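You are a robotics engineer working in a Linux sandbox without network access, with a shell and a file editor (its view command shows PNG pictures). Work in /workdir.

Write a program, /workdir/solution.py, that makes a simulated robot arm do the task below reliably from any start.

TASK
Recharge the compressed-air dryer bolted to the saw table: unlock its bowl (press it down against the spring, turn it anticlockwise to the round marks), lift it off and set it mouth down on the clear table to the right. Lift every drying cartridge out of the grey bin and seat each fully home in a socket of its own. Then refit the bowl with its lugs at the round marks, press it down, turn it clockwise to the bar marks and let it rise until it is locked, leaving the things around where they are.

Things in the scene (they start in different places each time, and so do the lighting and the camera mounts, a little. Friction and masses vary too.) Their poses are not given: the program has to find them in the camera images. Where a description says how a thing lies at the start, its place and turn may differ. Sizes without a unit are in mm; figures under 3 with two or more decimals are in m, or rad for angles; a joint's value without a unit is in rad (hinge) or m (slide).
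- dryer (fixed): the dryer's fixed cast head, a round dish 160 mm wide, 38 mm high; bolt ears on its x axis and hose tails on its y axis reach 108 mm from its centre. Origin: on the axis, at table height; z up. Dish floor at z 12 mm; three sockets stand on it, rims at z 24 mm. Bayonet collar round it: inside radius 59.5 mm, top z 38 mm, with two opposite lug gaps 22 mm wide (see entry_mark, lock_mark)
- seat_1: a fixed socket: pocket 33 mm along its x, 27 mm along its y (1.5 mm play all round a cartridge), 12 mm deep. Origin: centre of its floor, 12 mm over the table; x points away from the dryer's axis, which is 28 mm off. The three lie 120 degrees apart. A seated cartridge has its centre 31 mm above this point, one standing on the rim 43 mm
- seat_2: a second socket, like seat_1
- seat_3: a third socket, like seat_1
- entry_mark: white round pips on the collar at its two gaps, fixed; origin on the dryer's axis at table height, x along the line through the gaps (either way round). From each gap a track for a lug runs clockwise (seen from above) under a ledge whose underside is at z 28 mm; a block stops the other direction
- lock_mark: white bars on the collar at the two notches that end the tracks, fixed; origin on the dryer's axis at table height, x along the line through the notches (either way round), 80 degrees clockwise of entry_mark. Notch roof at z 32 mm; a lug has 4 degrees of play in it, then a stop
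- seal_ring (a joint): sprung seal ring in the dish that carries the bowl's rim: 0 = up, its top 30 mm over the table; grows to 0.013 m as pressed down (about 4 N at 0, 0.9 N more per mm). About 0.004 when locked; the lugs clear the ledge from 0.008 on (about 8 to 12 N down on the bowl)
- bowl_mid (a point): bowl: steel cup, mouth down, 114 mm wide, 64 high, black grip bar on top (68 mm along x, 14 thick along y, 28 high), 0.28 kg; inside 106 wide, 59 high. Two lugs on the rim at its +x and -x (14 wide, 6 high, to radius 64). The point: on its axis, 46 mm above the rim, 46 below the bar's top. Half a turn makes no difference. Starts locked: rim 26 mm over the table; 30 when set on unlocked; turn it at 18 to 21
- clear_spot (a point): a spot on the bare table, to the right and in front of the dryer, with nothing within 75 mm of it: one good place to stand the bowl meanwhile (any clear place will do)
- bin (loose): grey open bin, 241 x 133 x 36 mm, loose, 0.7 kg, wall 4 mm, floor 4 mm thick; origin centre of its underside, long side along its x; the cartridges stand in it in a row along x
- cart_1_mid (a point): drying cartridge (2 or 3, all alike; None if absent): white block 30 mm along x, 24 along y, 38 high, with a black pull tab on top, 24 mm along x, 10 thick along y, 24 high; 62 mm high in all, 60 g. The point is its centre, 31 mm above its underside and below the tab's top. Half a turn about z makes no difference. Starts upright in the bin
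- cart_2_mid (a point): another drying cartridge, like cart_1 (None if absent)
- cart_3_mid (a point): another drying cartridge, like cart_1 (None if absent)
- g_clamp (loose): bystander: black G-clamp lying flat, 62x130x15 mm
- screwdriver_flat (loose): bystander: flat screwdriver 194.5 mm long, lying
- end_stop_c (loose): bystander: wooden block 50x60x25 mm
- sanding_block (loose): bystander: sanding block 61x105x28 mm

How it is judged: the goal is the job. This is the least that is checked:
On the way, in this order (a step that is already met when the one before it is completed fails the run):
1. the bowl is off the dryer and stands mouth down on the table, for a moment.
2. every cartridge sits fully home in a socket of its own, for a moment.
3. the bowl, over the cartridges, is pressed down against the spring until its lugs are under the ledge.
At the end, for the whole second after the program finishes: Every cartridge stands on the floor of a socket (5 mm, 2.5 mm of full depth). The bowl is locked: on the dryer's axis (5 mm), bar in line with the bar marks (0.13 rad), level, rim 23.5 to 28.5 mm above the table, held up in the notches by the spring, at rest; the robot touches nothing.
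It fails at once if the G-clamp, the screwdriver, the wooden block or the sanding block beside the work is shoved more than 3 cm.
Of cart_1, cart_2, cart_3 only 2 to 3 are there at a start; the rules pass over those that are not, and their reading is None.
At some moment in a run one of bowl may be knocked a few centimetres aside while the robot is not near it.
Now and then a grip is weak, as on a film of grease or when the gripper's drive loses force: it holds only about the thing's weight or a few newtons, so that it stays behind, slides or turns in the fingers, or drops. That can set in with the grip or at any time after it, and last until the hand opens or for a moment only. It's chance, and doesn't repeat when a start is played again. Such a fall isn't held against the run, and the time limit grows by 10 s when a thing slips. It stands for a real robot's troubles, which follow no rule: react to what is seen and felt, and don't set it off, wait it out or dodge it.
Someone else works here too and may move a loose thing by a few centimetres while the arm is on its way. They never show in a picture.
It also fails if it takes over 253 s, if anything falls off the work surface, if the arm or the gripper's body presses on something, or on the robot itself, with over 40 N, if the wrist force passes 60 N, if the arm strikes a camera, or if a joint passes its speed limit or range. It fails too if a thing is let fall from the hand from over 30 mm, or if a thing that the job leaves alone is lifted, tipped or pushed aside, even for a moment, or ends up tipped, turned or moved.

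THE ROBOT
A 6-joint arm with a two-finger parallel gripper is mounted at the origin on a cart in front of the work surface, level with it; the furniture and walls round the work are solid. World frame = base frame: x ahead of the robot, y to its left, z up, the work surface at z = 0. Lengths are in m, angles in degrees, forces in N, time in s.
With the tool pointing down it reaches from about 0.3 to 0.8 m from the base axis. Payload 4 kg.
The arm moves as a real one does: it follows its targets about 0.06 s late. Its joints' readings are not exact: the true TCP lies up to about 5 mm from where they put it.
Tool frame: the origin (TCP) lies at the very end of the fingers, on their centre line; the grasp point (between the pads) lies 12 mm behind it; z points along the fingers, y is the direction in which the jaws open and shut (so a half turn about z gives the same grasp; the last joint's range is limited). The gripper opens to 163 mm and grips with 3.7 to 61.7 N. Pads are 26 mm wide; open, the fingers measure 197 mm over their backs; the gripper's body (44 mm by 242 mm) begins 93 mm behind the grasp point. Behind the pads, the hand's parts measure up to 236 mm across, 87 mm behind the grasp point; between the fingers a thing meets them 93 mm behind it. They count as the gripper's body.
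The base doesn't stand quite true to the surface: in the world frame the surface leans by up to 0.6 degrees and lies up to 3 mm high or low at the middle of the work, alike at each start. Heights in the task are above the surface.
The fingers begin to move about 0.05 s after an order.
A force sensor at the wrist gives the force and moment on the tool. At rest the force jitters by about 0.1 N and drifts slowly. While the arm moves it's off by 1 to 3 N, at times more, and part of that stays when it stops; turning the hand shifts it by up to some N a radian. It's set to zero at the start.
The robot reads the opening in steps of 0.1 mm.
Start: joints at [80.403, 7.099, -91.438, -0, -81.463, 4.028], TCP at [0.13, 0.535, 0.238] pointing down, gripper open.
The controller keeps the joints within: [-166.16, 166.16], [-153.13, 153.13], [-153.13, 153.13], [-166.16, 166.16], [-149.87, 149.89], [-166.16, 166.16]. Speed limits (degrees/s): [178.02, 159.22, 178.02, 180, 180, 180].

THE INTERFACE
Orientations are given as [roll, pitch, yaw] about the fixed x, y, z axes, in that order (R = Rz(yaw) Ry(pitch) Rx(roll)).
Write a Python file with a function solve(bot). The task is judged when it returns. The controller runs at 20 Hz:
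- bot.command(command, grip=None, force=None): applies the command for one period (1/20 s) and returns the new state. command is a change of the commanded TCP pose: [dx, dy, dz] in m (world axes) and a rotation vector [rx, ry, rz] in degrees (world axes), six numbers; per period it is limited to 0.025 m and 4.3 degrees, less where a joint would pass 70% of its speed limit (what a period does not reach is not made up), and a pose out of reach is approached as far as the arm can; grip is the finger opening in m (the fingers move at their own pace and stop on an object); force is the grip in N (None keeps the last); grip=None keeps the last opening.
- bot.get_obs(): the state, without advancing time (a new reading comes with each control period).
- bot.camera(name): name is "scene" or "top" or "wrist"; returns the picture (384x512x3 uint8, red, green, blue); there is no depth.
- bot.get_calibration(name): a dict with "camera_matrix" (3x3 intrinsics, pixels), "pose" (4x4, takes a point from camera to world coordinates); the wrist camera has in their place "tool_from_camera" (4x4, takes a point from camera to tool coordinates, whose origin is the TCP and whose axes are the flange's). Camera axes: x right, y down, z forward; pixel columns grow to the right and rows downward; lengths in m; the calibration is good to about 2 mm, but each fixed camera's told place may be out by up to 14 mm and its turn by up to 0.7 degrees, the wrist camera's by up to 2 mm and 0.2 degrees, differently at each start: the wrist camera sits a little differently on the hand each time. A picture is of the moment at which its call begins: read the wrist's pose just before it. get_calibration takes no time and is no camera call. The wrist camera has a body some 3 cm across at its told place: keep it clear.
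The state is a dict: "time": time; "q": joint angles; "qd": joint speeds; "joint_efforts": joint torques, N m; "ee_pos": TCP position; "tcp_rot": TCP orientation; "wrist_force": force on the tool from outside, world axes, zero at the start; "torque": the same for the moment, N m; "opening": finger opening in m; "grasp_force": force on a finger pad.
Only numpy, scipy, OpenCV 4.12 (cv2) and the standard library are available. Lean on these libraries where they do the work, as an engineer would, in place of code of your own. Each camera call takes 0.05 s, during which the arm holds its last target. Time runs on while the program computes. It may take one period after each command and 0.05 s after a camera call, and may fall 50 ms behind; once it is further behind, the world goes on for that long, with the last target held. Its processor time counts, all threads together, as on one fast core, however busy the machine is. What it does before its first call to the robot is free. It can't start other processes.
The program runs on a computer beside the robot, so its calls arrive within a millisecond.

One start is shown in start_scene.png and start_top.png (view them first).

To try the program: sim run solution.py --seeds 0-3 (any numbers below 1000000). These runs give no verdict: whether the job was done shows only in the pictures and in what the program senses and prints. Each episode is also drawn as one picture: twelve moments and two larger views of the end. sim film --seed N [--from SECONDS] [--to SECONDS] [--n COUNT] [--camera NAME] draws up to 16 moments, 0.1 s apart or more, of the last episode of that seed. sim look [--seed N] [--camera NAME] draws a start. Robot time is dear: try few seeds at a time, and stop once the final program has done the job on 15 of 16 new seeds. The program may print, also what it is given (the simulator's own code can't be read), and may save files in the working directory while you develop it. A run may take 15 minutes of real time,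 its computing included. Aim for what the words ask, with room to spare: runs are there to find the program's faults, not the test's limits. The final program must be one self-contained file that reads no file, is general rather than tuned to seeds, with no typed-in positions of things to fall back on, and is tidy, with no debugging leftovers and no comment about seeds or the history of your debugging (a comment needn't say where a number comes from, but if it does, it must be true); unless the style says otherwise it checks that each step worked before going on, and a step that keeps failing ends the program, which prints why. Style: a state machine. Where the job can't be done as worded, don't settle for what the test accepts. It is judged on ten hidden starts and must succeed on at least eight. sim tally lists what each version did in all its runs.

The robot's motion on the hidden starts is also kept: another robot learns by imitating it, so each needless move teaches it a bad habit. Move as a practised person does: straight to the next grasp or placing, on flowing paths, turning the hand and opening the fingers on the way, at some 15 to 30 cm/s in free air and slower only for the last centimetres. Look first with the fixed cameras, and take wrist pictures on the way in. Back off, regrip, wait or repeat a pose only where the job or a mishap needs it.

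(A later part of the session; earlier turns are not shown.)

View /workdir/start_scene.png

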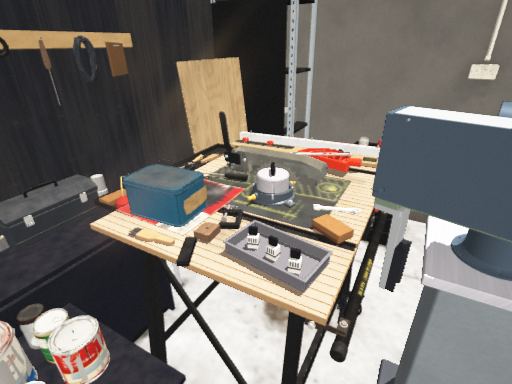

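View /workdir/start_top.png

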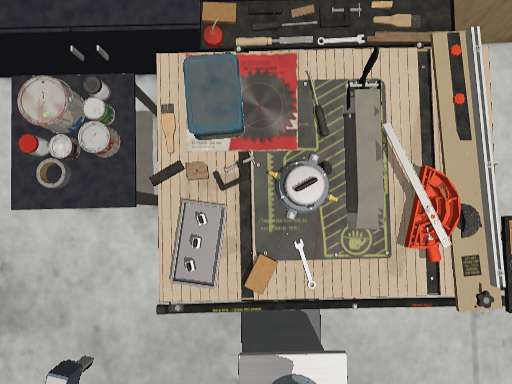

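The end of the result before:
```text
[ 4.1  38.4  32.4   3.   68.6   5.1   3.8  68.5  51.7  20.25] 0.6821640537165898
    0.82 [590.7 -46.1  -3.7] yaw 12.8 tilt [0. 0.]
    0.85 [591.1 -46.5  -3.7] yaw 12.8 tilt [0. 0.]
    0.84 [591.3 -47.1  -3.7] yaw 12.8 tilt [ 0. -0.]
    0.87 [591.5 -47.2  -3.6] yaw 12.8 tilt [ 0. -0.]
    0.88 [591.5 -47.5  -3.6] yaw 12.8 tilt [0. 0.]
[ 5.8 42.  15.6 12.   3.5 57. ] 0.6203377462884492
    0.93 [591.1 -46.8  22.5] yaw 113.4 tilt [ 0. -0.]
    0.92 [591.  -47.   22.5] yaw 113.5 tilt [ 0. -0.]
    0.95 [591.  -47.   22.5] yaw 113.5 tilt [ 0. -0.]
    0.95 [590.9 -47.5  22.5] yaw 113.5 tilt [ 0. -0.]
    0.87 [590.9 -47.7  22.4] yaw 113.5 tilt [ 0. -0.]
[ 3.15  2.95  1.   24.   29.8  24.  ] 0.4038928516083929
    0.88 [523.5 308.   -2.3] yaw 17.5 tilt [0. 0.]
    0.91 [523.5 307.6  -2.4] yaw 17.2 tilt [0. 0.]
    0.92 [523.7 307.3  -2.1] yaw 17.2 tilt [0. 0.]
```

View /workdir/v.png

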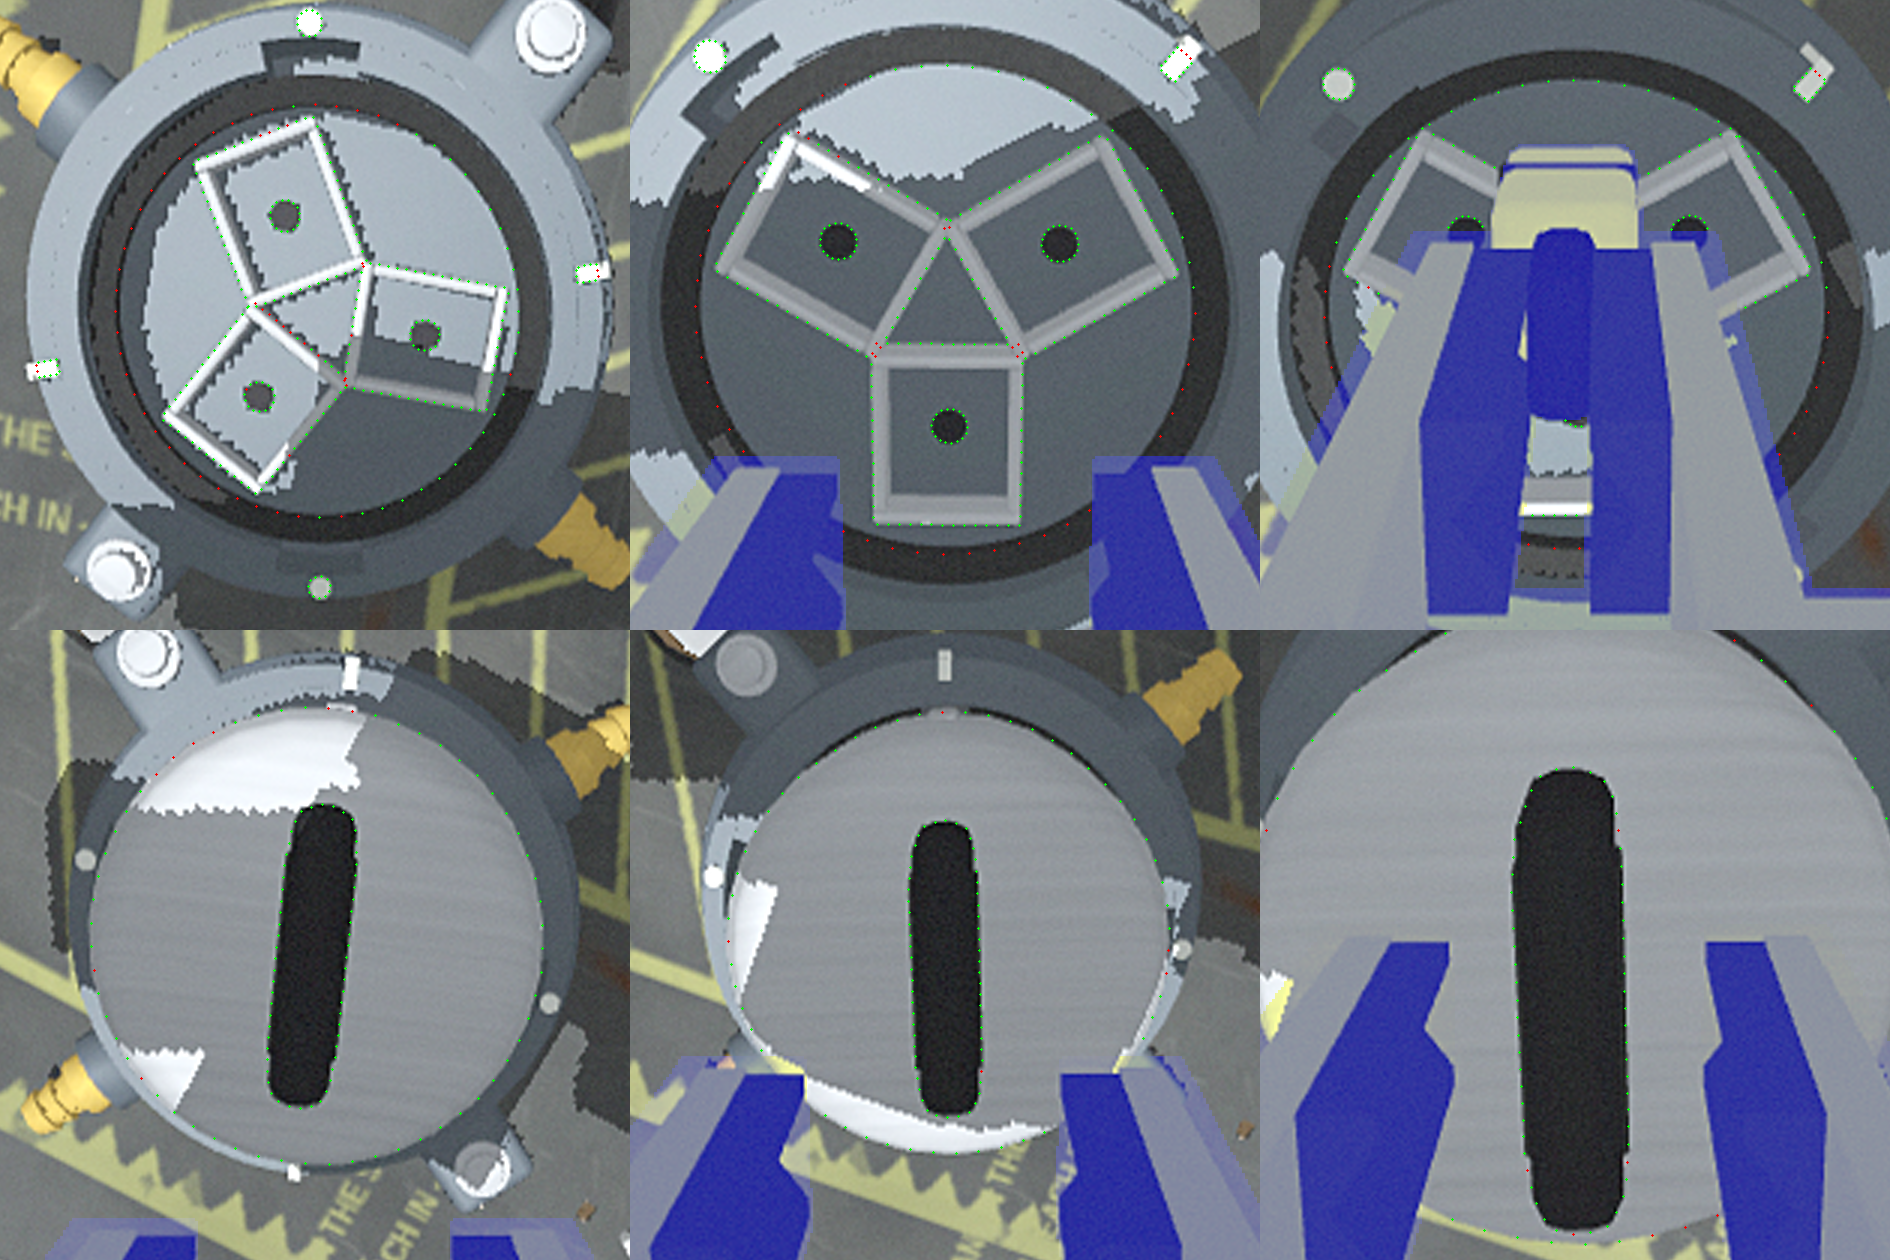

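```bash
cd /workdir; python3 - <<'E'
s=open('dev/vision.py').read()
a=s.index('BOWL = ['); b=s.index('BIN =')
s=s[:a]+'''BOWL = [Part(np.vstack([block((68, 14, 31.5), (0, 0, 76.25), 5.8), block((42, 15.6, 16), (0, 0, 79))]), -1),
        Part(lathe([(57, 0), (57, 52), (55.4, 58), (51, 62.4), (45, 64)]), 0)]
CARTRIDGE = [Part(block((24, 10, 25), (0, 0, 49.5), 3), -1),
             Part(block((30, 24, 38), (0, 0, 19), 3), 1)]
'''+s[b:]
s=s.replace("69.5, 0, 0), 12)","68.6, 0, 0), 12)").replace("(8, 3.6, 0.6)","(8, 3.8, 0.6)").replace("(38, 32, 12)","(38.4, 32.4, 12)")
s=s.replace("SEAL_BORE = [Part(lathe([(50.5, 30)]), 1, False)]\n","")
s+='''

def tint(view):
    """The view with its grey replaced by a measure of blueness, which shadows hardly change."""
    red, _, blue = cv2.split(view.rgb.astype(np.float32) + 10)
    other = View(view.rgb, view.matrix, view.pose)
    other.grey = np.clip(200 + 1200 * (blue - red) / (blue + red), 60, 200)
    return other


REACH = (0.3, 0.8)
FLAT = (0.05, 0.05)


def survey(view, shape, height, yaws):
    """Best match of an upright shape anywhere within the arm's reach, from the top camera."""
    middle = (np.mean(REACH), view.pose[1, 3], height)
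    rough = slide(view, shape, [frame(middle, yaw) for yaw in yaws], 0.35)
    rough = [match for match in rough if match.score and REACH[0] < length(match.pose[:2, 3]) < REACH[1]]
    return best_fit(view, shape, rough[:3], (20, 20, 0.1, *FLAT, 20), (4, 2, 2))


def best_fit(view, shape, rough, slack, reaches=(6, 3, 2)):
    fits = [fit([view], shape, match.pose, slack, reaches) for match in rough if match.score]
    return max(fits, key=lambda match: match.score, default=NO_MATCH)


def cartridges_in_bin(view, bin_pose):
    """Poses of the cartridges standing in the bin, from the top camera."""
    found = []
    floor = frame(bin_pose[:3, 3] + (0, 0, 0.004))
    inside = np.array([[x, y, 0.02] for x in np.linspace(-0.1, 0.1, 15) for y in (-0.04, -0.02, 0, 0.02, 0.04)])
    for spot in dark_spots(view, CARTRIDGE[0], floor, 0.13):
        if (np.abs(apply(np.linalg.inv(bin_pose), spot)[:2]) > (0.107, 0.052)).any():
            continue
        rough = slide(view, CARTRIDGE, [frame(spot, yaw) for yaw in range(0, 180, 20)], 0.004, 1)
        match = best_fit(view, CARTRIDGE, rough[:1], (5, 5, 0.1, *FLAT, 15), (2, 2))
        if match.score > 0.55 and contrast(view, match.pose) > 2.0:
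            found.append(match)
    return distinct(found)


def distinct(matches):
    kept = []
    for match in sorted(matches, key=lambda match: -match.score):
        if all(length(apply(match.pose, (0, 0, 0.03)) - apply(other.pose, (0, 0, 0.03))) > 0.022 for other in kept):
            kept.append(match)
    return kept


def contrast(view, pose):
    """How many times lighter a cartridge's block is than its tab."""
    mask = np.zeros_like(view.hidden)
    for label in (2, 1):
        cv2.fillConvexPoly(mask, np.round(view.hull(CARTRIDGE[label - 1], pose) * 16).astype(np.int32), label, shift=4)
    mask[view.hidden > 0] = 0
    tab, body = view.grey[mask == 1], view.grey[mask == 2]
    if min(len(tab), len(body)) < 5:
        return 0.0
    return float((np.percentile(body, 70) + 5) / (np.percentile(tab, 40) + 5))


class FloorPlan:
    """How far each point of the table round the dryer is from anything that isn't bare table."""
    CELL = 0.003

    def __init__(self, view, centre):
        steps = np.arange(-120, 121) * self.CELL
        self.points = centre + np.stack([*np.meshgrid(steps, steps, indexing="ij"), np.zeros((241, 241))], -1)
        rgb = view.sample(view.rgb, view.project(self.points)).astype(np.float32) + 1
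        self.rgb = rgb
E
echo
E
python3 - <<'E'
s=open('/workdir/dev/vision.py').read()
E
cat > m.py <<'E'
from dev.u import *
d=pickle.load(open('data/p2.pkl','rb')); P=d['pics']
m,v=padfit(P[10]); off=-m.pose[:3,3]
out=[]
for z in (0,0.05,0.1):
  for i in (15,17,18,19):
    v=mkview(P[i],off); o=ortho(v.rgb,v.matrix,v.pose,z-.004,.4,.65,-.3,-.05,.0005)[:500,:500].copy()
    for k in range(0,500,100): cv2.line(o,(k,0),(k,500),(255,0,0),1);cv2.line(o,(0,k),(500,k),(255,0,0),1)
    out.append(o)
save('v.png',grid(out,4))
E
python3 m.py; tail -5 dev/vision.py
```

View /workdir/v.png

```text

        for pixel in centres[likely]:
            spot = view.back_project(pixel + (u0, v0), anchor[2])
            if gap(spot, anchor) < radius and all(gap(spot, other) > 0.008 for other in spots):
                spots.append(spot)
    return [spot - anchor + pose[:3, 3] for spot in sorted(spots, key=lambda spot: gap(spot, anchor))]
  File "<stdin>", line 10
    s+='''
       ^
SyntaxError: unterminated triple-quoted string literal (detected at line 80)
bash: E: command not found
```

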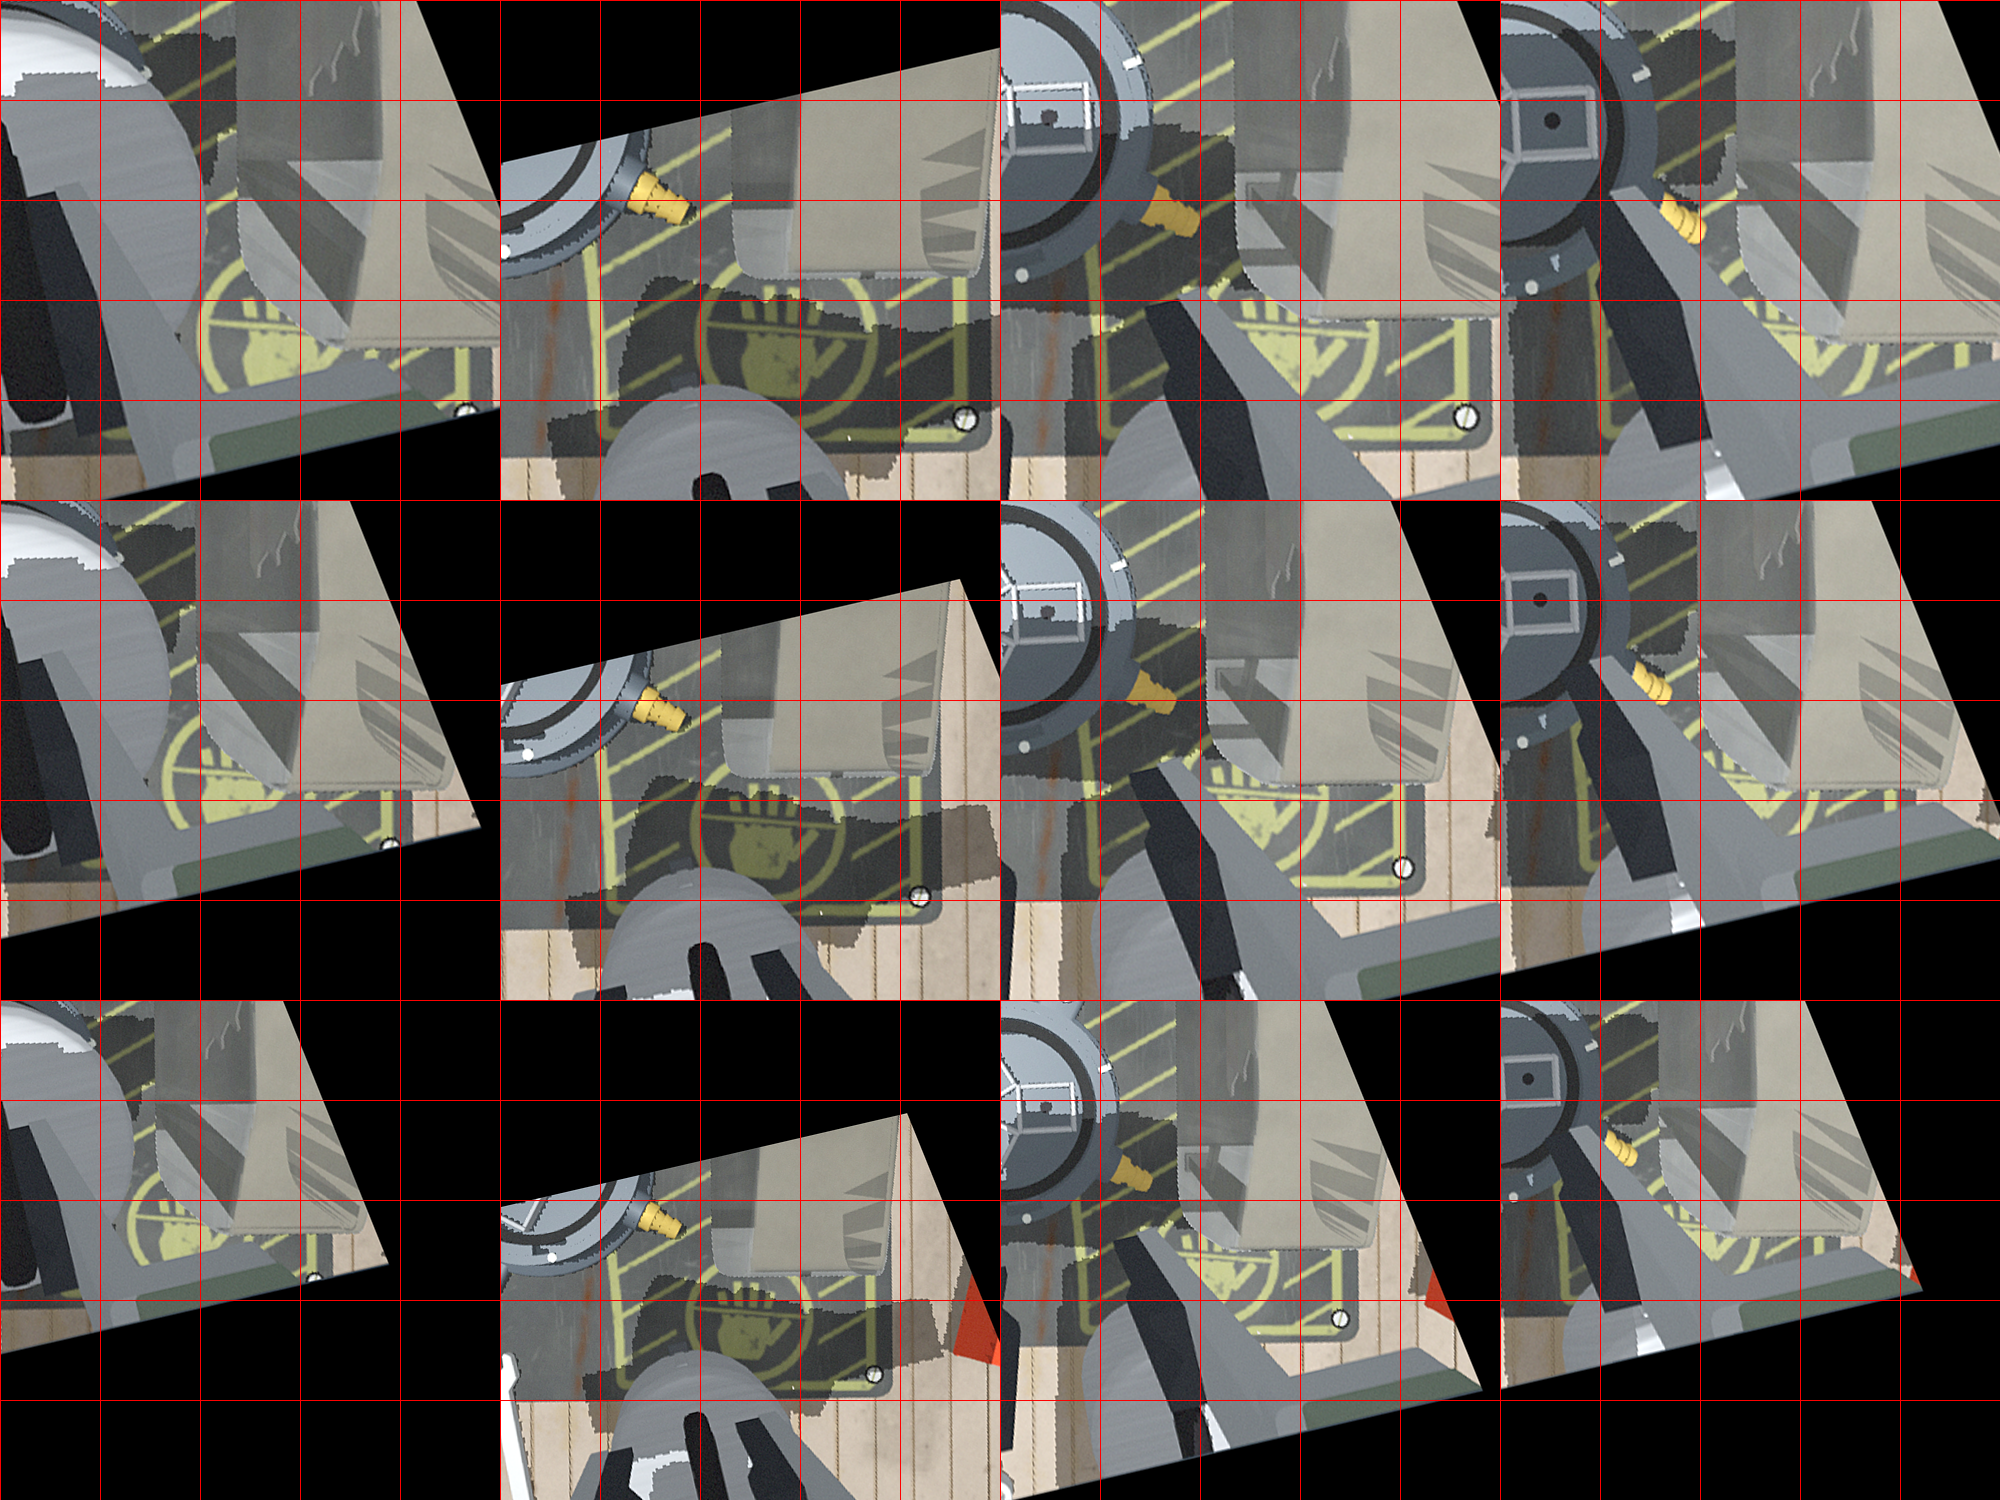

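```bash
cd /workdir; python3 - <<'EOF'
s=open('dev/vision.py').read()
a=s.index('BOWL = ['); b=s.index('BIN =')
s=s[:a]+'''BOWL = [Part(np.vstack([block((68, 14, 31.5), (0, 0, 76.25), 5.8), block((42, 15.6, 16), (0, 0, 79))]), -1),
        Part(lathe([(57, 0), (57, 52), (55.4, 58), (51, 62.4), (45, 64)]), 0)]
CARTRIDGE = [Part(block((24, 10, 25), (0, 0, 49.5), 3), -1),
             Part(block((30, 24, 38), (0, 0, 19), 3), 1)]
'''+s[b:]
s=s.replace("69.5, 0, 0), 12)","68.6, 0, 0), 12)").replace("(8, 3.6, 0.6)","(8, 3.8, 0.6)").replace("(38, 32, 12)","(38.4, 32.4, 12)")
s=s.replace("SEAL_BORE = [Part(lathe([(50.5, 30)]), 1, False)]\n","")
open('dev/vision.py','w').write(s)
EOF
cat >> dev/vision.py <<'EOF'


def best_fit(view, shape, rough, slack, reaches=(6, 3, 2)):
    fits = [fit([view], shape, match.pose, slack, reaches) for match in rough if match.score]
    return max(fits, key=lambda match: match.score, default=NO_MATCH)


def distinct(matches):
    """The best of each group of cartridge matches that lie in one place."""
    kept = []
    for match in sorted(matches, key=lambda match: -match.score):
        if all(length(middle(match.pose) - middle(other.pose)) > 0.022 for other in kept):
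            kept.append(match)
    return kept


def middle(cartridge):
    return apply(cartridge, (0, 0, 0.025))


def contrast(view, shape, pose):
    """How many times lighter a cartridge's or the bowl's body looks than its black handle."""
    labels = np.zeros_like(view.hidden)
    for index in (1, 0):
        corners = np.round(view.hull(shape[index], pose) * 16).astype(np.int32)
        cv2.fillConvexPoly(labels, corners, index + 1, shift=4)
    labels[view.hidden > 0] = 0
    handle, body = view.grey[labels == 1], view.grey[labels == 2]
    if min(len(handle), len(body)) < 5:
        return 0.0
    return float((np.percentile(body, 70) + 5) / (np.percentile(handle, 35) + 5))


# ---------------------------------------------------------------- the view from above

REACH = (0.3, 0.8)
LEVEL = (0.05, 0.05)


def blueness(view):
    """The view with its grey replaced by how far from wood-coloured it is; shadows drop out."""
    red, _, blue = cv2.split(cv2.blur(view.rgb, (2, 2), anchor=(0, 0)).astype(np.float32) + 10)
    other = View(view.rgb, view.matrix, view.pose)
    other.grey = np.clip(220 + 1300 * (blue - red) / (blue + red), 60, 200)
    return other


def survey(view, shape, height, yaws):
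    """The best match of an upright shape within the arm's reach."""
    ahead = (np.mean(REACH), view.pose[1, 3], height)
    rough = slide(view, shape, [frame(ahead, yaw) for yaw in yaws], 0.33)
    rough = [match for match in rough if match.score and REACH[0] < length(match.pose[:2, 3]) < REACH[1]]
    return best_fit(view, shape, rough[:3], (20, 20, 0.1, *LEVEL, 20), (4, 2, 2))


def cartridges_in_bin(view, bin_pose):
    """Poses of the cartridges that stand in the bin."""
    found = []
    for spot in dark_spots(view, CARTRIDGE[0], frame(apply(bin_pose, (0, 0, 0.004))), 0.125):
        if (np.abs(apply(np.linalg.inv(bin_pose), spot)[:2]) < (0.108, 0.053)).all():
            rough = slide(view, CARTRIDGE, [frame(spot, yaw) for yaw in range(0, 180, 20)], 0.003, 1)
            match = best_fit(view, CARTRIDGE, rough[:1], (5, 5, 0.1, *LEVEL, 15), (2, 2))
            if match.score > 0.45 and contrast(view, CARTRIDGE, match.pose) > 2.0:
                found.append(match)
    return distinct(found)


def free_spot(view, dryer, bin_pose):
    """The roomiest place of bare table to the right and in front of the dryer, and its room.

    Bare table is wood (as seen round the bin) or the saw's dark plate with its thin painted lines.
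    """
    cell = 0.003
    steps = np.arange(-140, 40) * cell
    offsets = np.stack([*np.meshgrid(steps, steps, indexing="ij"), np.zeros((len(steps),) * 2)], -1)
    rim = [(x, y, 0) for x in np.linspace(-0.12, 0.12, 25) for y in (-0.095, -0.085, 0.085)]
    beside = view.sample(view.rgb, view.project(apply(bin_pose, rim))[None])[0].astype(float) + 1
    beside = beside[beside[:, 0] > 1.12 * beside[:, 2]]
    wood = np.median(beside[beside[:, 1] >= np.percentile(beside[:, 1], 60)], axis=0)
    red, green, blue = cv2.split(((view.sample(view.rgb, view.project(dryer + offsets)) + 1.0) / wood).astype(np.float32))
    warm, cool = red / green, blue / green
    wooden = (np.abs(warm - 1) < 0.05) & (np.abs(cool - 1) < 0.09)
    ripple = cv2.dilate(green, np.ones((5, 5))) / cv2.erode(green, np.ones((5, 5)))
    plain = cv2.dilate((~wooden & (green > 0.62) & (ripple < 1.2)).astype(np.uint8), np.ones((5, 5)))
    shiny = (green > 1.02) & (cool > 1.09)
    orange = (warm > 1.09) & (cool < 0.85)
    black = green < 0.24
    things = (plain > 0) | shiny | orange | black
    _, labels, stats, _ = cv2.connectedComponentsWithStats(things.astype(np.uint8))
    things &= stats[labels, 4] * cell ** 2 > 0.022 ** 2
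    room = cv2.distanceTransform(np.pad(~things, 1).astype(np.uint8), cv2.DIST_L2, 5)[1:-1, 1:-1] * cell
    away = np.linalg.norm(offsets, axis=-1)
    room = np.minimum(room, away - 0.108)
    wanted = (offsets[..., 0] < -0.05) & (offsets[..., 1] < -0.05)
    wanted &= np.linalg.norm(dryer + offsets, axis=-1) > REACH[0] + 0.03
    best = np.unravel_index(np.argmax(np.where(wanted, np.minimum(room, 0.1) - 0.1 * away, -1)), room.shape)
    global DBG; DBG = (things, view.sample(view.rgb, view.project(dryer + offsets)), best)
    return dryer + offsets[best], float(room[best])
EOF
cat > m.py <<'E'
from dev.u import *
import dev.vision as V, time
cal=pickle.load(open('data/start_0.pkl','rb'))['top'][1]
out=[]
for s in range(10,40):
    v=View(cv2.imread(f'data/look/top_{s}.png')[...,::-1].copy(),cal['camera_matrix'],cal['pose']); t=time.time()
    b=survey(v,BOWL,.026,range(0,180,15)); t1=time.time(); bn=survey(blueness(v),BIN,0,range(0,180,6)); t2=time.time()
    cs=cartridges_in_bin(v,bn.pose); t3=time.time(); sp,room=free_spot(v,b.pose[:3,3]*(1,1,0),bn.pose)
    print(s,show(b)[:40],'|',show(bn)[:40],[(round(c.score,2),round(contrast(v,CARTRIDGE,c.pose),1)) for c in cs],sp[:2].round(3),round(room,3),np.diff([t,t1,t2,t3,time.time()]).round(2))
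    th,rgb,best=V.DBG; rgb=rgb.copy(); rgb[th]=rgb[th]//2+np.uint8([0,0,127]); cv2.circle(rgb,(int(best[1]),int(best[0])),19,(255,0,0)); 
    im=v.rgb.copy()
    for sh,m in [(BIN,bn),(BOWL,b)]+[(CARTRIDGE[:1],c) for c in cs]:
        for p in sh: cv2.polylines(im,[np.round(v.hull(p,m.pose)).astype(np.int32)],True,(255,0,0))
    out.append(np.hstack([im[130:310,140:360],rgb[::-1,::-1]]))
save('v.png',grid(out,5))
E
python3 m.py
```

View /workdir/v.png

```text
10 0.69 [590.2   2.8  26. ] yaw 140.0 tilt  | 0.50 [469.1 312.6  -0. ] yaw 0.3 tilt [  [(0.54, 2.5), (0.52, 2.5)] [ 0.368 -0.237] 0.099 [0.05 0.07 0.04 0.02]
11 0.84 [499.   22.7  26. ] yaw 110.3 tilt  | 0.82 [444.4 289.8  -0. ] yaw 14.0 tilt [ [(0.65, 3.9), (0.62, 4.4), (0.62, 4.3)] [ 0.334 -0.112] 0.088 [0.05 0.06 0.05 0.02]
12 0.59 [532.3  61.9  26. ] yaw 118.4 tilt  | 0.55 [504.5 323.5  -0. ] yaw 172.5 tilt  [(0.69, 3.4), (0.67, 3.3), (0.59, 3.0)] [ 0.361 -0.091] 0.084 [0.05 0.06 0.07 0.01]
13 0.65 [558.5  29.1  26. ] yaw 118.7 tilt  | 0.77 [492.4 284.   -0. ] yaw 167.8 tilt  [(0.86, 2.5), (0.7, 2.4)] [ 0.382 -0.103] 0.099 [0.05 0.06 0.03 0.02]
14 0.69 [502.8  42.8  26. ] yaw 129.3 tilt  | 0.72 [455.2 311.3   0. ] yaw -4.1 tilt [ [(0.93, 2.9), (0.8, 3.1), (0.64, 3.7)] [ 0.353 -0.272] 0.091 [0.05 0.07 0.06 0.02]
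15 0.67 [558.9  37.7  26. ] yaw 111.9 tilt  | 0.70 [473.3 290.8  -0. ] yaw 171.3 tilt  [] [ 0.343 -0.121] 0.099 [0.05 0.08 0.   0.01]
16 0.83 [570.9  -0.7  26. ] yaw 131.7 tilt  | 0.57 [468.4 273.1  -0. ] yaw 171.3 tilt  [(0.88, 3.6), (0.52, 3.0)] [ 0.379 -0.106] 0.087 [0.05 0.07 0.04 0.01]
17 0.85 [554.4  27.1  26. ] yaw 120.4 tilt  | 0.67 [439.1 318.7  -0. ] yaw 3.2 tilt [  [(0.81, 2.9), (0.75, 2.8)] [ 0.356 -0.132] 0.093 [0.07 0.09 0.05 0.02]
18 0.82 [541.   29.9  26. ] yaw 116.8 tilt  | 0.60 [440.8 282.9  -0. ] yaw 7.8 tilt [- [(0.85, 3.2)] [ 0.373 -0.105] 0.09 [0.07 0.09 0.1  0.02]
19 0.69 [539.3  61.6  26. ] yaw 115.1 tilt  | 0.50 [486.5 313.2  -0. ] yaw -2.1 tilt [ [(0.78, 2.7), (0.7, 2.9), (0.58, 2.4)] [ 0.365 -0.106] 0.086 [0.08 0.06 0.07 0.01]
20 0.72 [568.7 -11.1  26. ] yaw 142.3 tilt  | 0.67 [458.4 297.5  -0. ] yaw 1.9 tilt [  [(0.77, 3.9), (0.68, 4.1)] [ 0.377 -0.248] 0.088 [0.05 0.06 0.04 0.02]
21 0.74 [505.8  73.2  26. ] yaw 139.9 tilt  | 0.52 [474.5 339.2  -0. ] yaw 162.9 tilt  [(0.62, 2.5)] [ 0.341 -0.086] 0.085 [0.05 0.07 0.04 0.01]
22 0.69 [534.3  -0.6  26. ] yaw 148.6 tilt  | 0.48 [434.5 277.2  -0. ] yaw -1.8 tilt [ [(0.86, 3.1), (0.7, 3.6), (0.64, 3.0)] [ 0.342 -0.109] 0.084 [0.06 0.08 0.06 0.02]
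23 0.66 [559.3  57.   26. ] yaw 117.7 tilt  | 0.47 [485.8 295.1  -0. ] yaw 156.5 tilt  [(0.7, 3.6), (0.64, 3.7)] [ 0.364 -0.228] 0.09 [0.05 0.07 0.05 0.01]
24 0.81 [576.    8.7  26. ] yaw 137.8 tilt  | 0.72 [494.3 279.4  -0. ] yaw 11.4 tilt [ [(0.81, 2.9), (0.71, 3.2), (0.62, 3.3)] [ 0.525 -0.273] 0.087 [0.05 0.07 0.07 0.02]
25 0.67 [556.5  57.2  26. ] yaw 130.8 tilt  | 0.67 [463.4 302.7  -0. ] yaw 161.6 tilt  [(0.81, 2.7), (0.79, 2.4), (0.76, 3.0)] [ 0.35  -0.228] 0.097 [0.05 0.08 0.07 0.02]
26 0.78 [568.5  -7.9  26. ] yaw 151.5 tilt  | 0.70 [431.8 286.2  -0. ] yaw 17.1 tilt [ [(0.7, 2.6), (0.66, 2.4), (0.64, 2.3)] [ 0.341 -0.248] 0.1 [0.05 0.06 0.05 0.02]
27 0.80 [611.4  37.3  26. ] yaw 141.6 tilt  | 0.55 [495.4 320.7  -0. ] yaw -1.8 tilt [ [(0.73, 2.3), (0.65, 3.1), (0.63, 4.1)] [ 0.461 -0.068] 0.073 [0.06 0.08 0.1  0.02]
28 0.74 [567.1  72.   26. ] yaw 115.2 tilt  | 1.00 [443.  261.7  -0. ] yaw -1.6 tilt [ [(0.92, 3.6), (0.79, 3.9)] [ 0.393 -0.042] 0.1 [0.06 0.08 0.07 0.01]
29 0.82 [563.9 -11.9  26. ] yaw -17.8 tilt  | 0.65 [447.2 317.9  -0. ] yaw 175.8 tilt  [(0.79, 3.8), (0.72, 4.2), (0.57, 3.2)] [ 0.351 -0.099] 0.091 [0.05 0.07 0.05 0.02]
30 0.78 [599.7 -34.3  26. ] yaw 118.5 tilt  | 0.68 [471.4 310.6  -0. ] yaw 169.6 tilt  [(0.81, 3.1), (0.55, 3.0), (0.5, 3.3)] [ 0.372 -0.259] 0.091 [0.05 0.06 0.06 0.01]
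31 0.81 [600.5 -26.3  26. ] yaw 135.9 tilt  | 0.67 [445.2 330.4  -0. ] yaw -1.8 tilt [ [(0.7, 3.2), (0.7, 2.0)] [ 0.372 -0.08 ] 0.092 [0.05 0.06 0.08 0.01]
32 0.83 [531.   14.9  26. ] yaw 128.4 tilt  | 0.93 [431.7 263.1  -0. ] yaw 172.3 tilt  [(0.75, 3.8), (0.74, 4.1)] [ 0.363 -0.087] 0.089 [0.05 0.07 0.04 0.02]
33 0.79 [542.1 -29.5  26. ] yaw 125.2 tilt  | 0.73 [448.4 258.4  -0. ] yaw 173.3 tilt  [(0.85, 4.1), (0.62, 4.3)] [ 0.35  -0.102] 0.095 [0.06 0.06 0.04 0.01]
34 0.80 [524.6  53.6  26. ] yaw 150.9 tilt  | 0.72 [490.1 304.7  -0. ] yaw 4.5 tilt [- [(0.8, 2.6), (0.67, 2.4), (0.46, 2.6)] [ 0.372 -0.264] 0.1 [0.05 0.08 0.05 0.02]
35 0.75 [566.4 -10.2  26. ] yaw 164.5 tilt  | 0.68 [495.5 321.8  -0. ] yaw 15.0 tilt [ [(0.81, 2.4), (0.7, 2.3)] [ 0.341 -0.25 ] 0.1 [0.05 0.08 0.08 0.02]
36 0.83 [508.2 -13.   26. ] yaw 133.6 tilt  | 0.70 [462.4 276.5  -0. ] yaw 9.0 tilt [  [(0.86, 3.0), (0.75, 3.0)] [ 0.331 -0.271] 0.1 [0.07 0.09 0.04 0.02]
37 0.83 [510.9 -23.2  26. ] yaw 148.8 tilt  | 0.67 [463.7 283.   -0. ] yaw 162.9 tilt  [(0.93, 3.7), (0.81, 3.6), (0.8, 4.0)] [ 0.346 -0.251] 0.09 [0.06 0.07 0.06 0.02]
38 0.78 [570.9 -32.5  26. ] yaw 146.6 tilt  | 0.80 [428.  305.8  -0. ] yaw 1.1 tilt [  [(0.72, 2.6), (0.71, 2.5), (0.67, 2.4)] [ 0.52 -0.26] 0.1 [0.05 0.07 0.09 0.02]
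39 0.78 [509.2 -25.1  26. ] yaw 128.2 tilt  | 0.72 [461.6 266.6  -0. ] yaw -0.3 tilt [ [(0.79, 2.7), (0.7, 3.2), (0.65, 2.8)] [ 0.38  -0.274] 0.09 [0.05 0.07 0.07 0.01]
```

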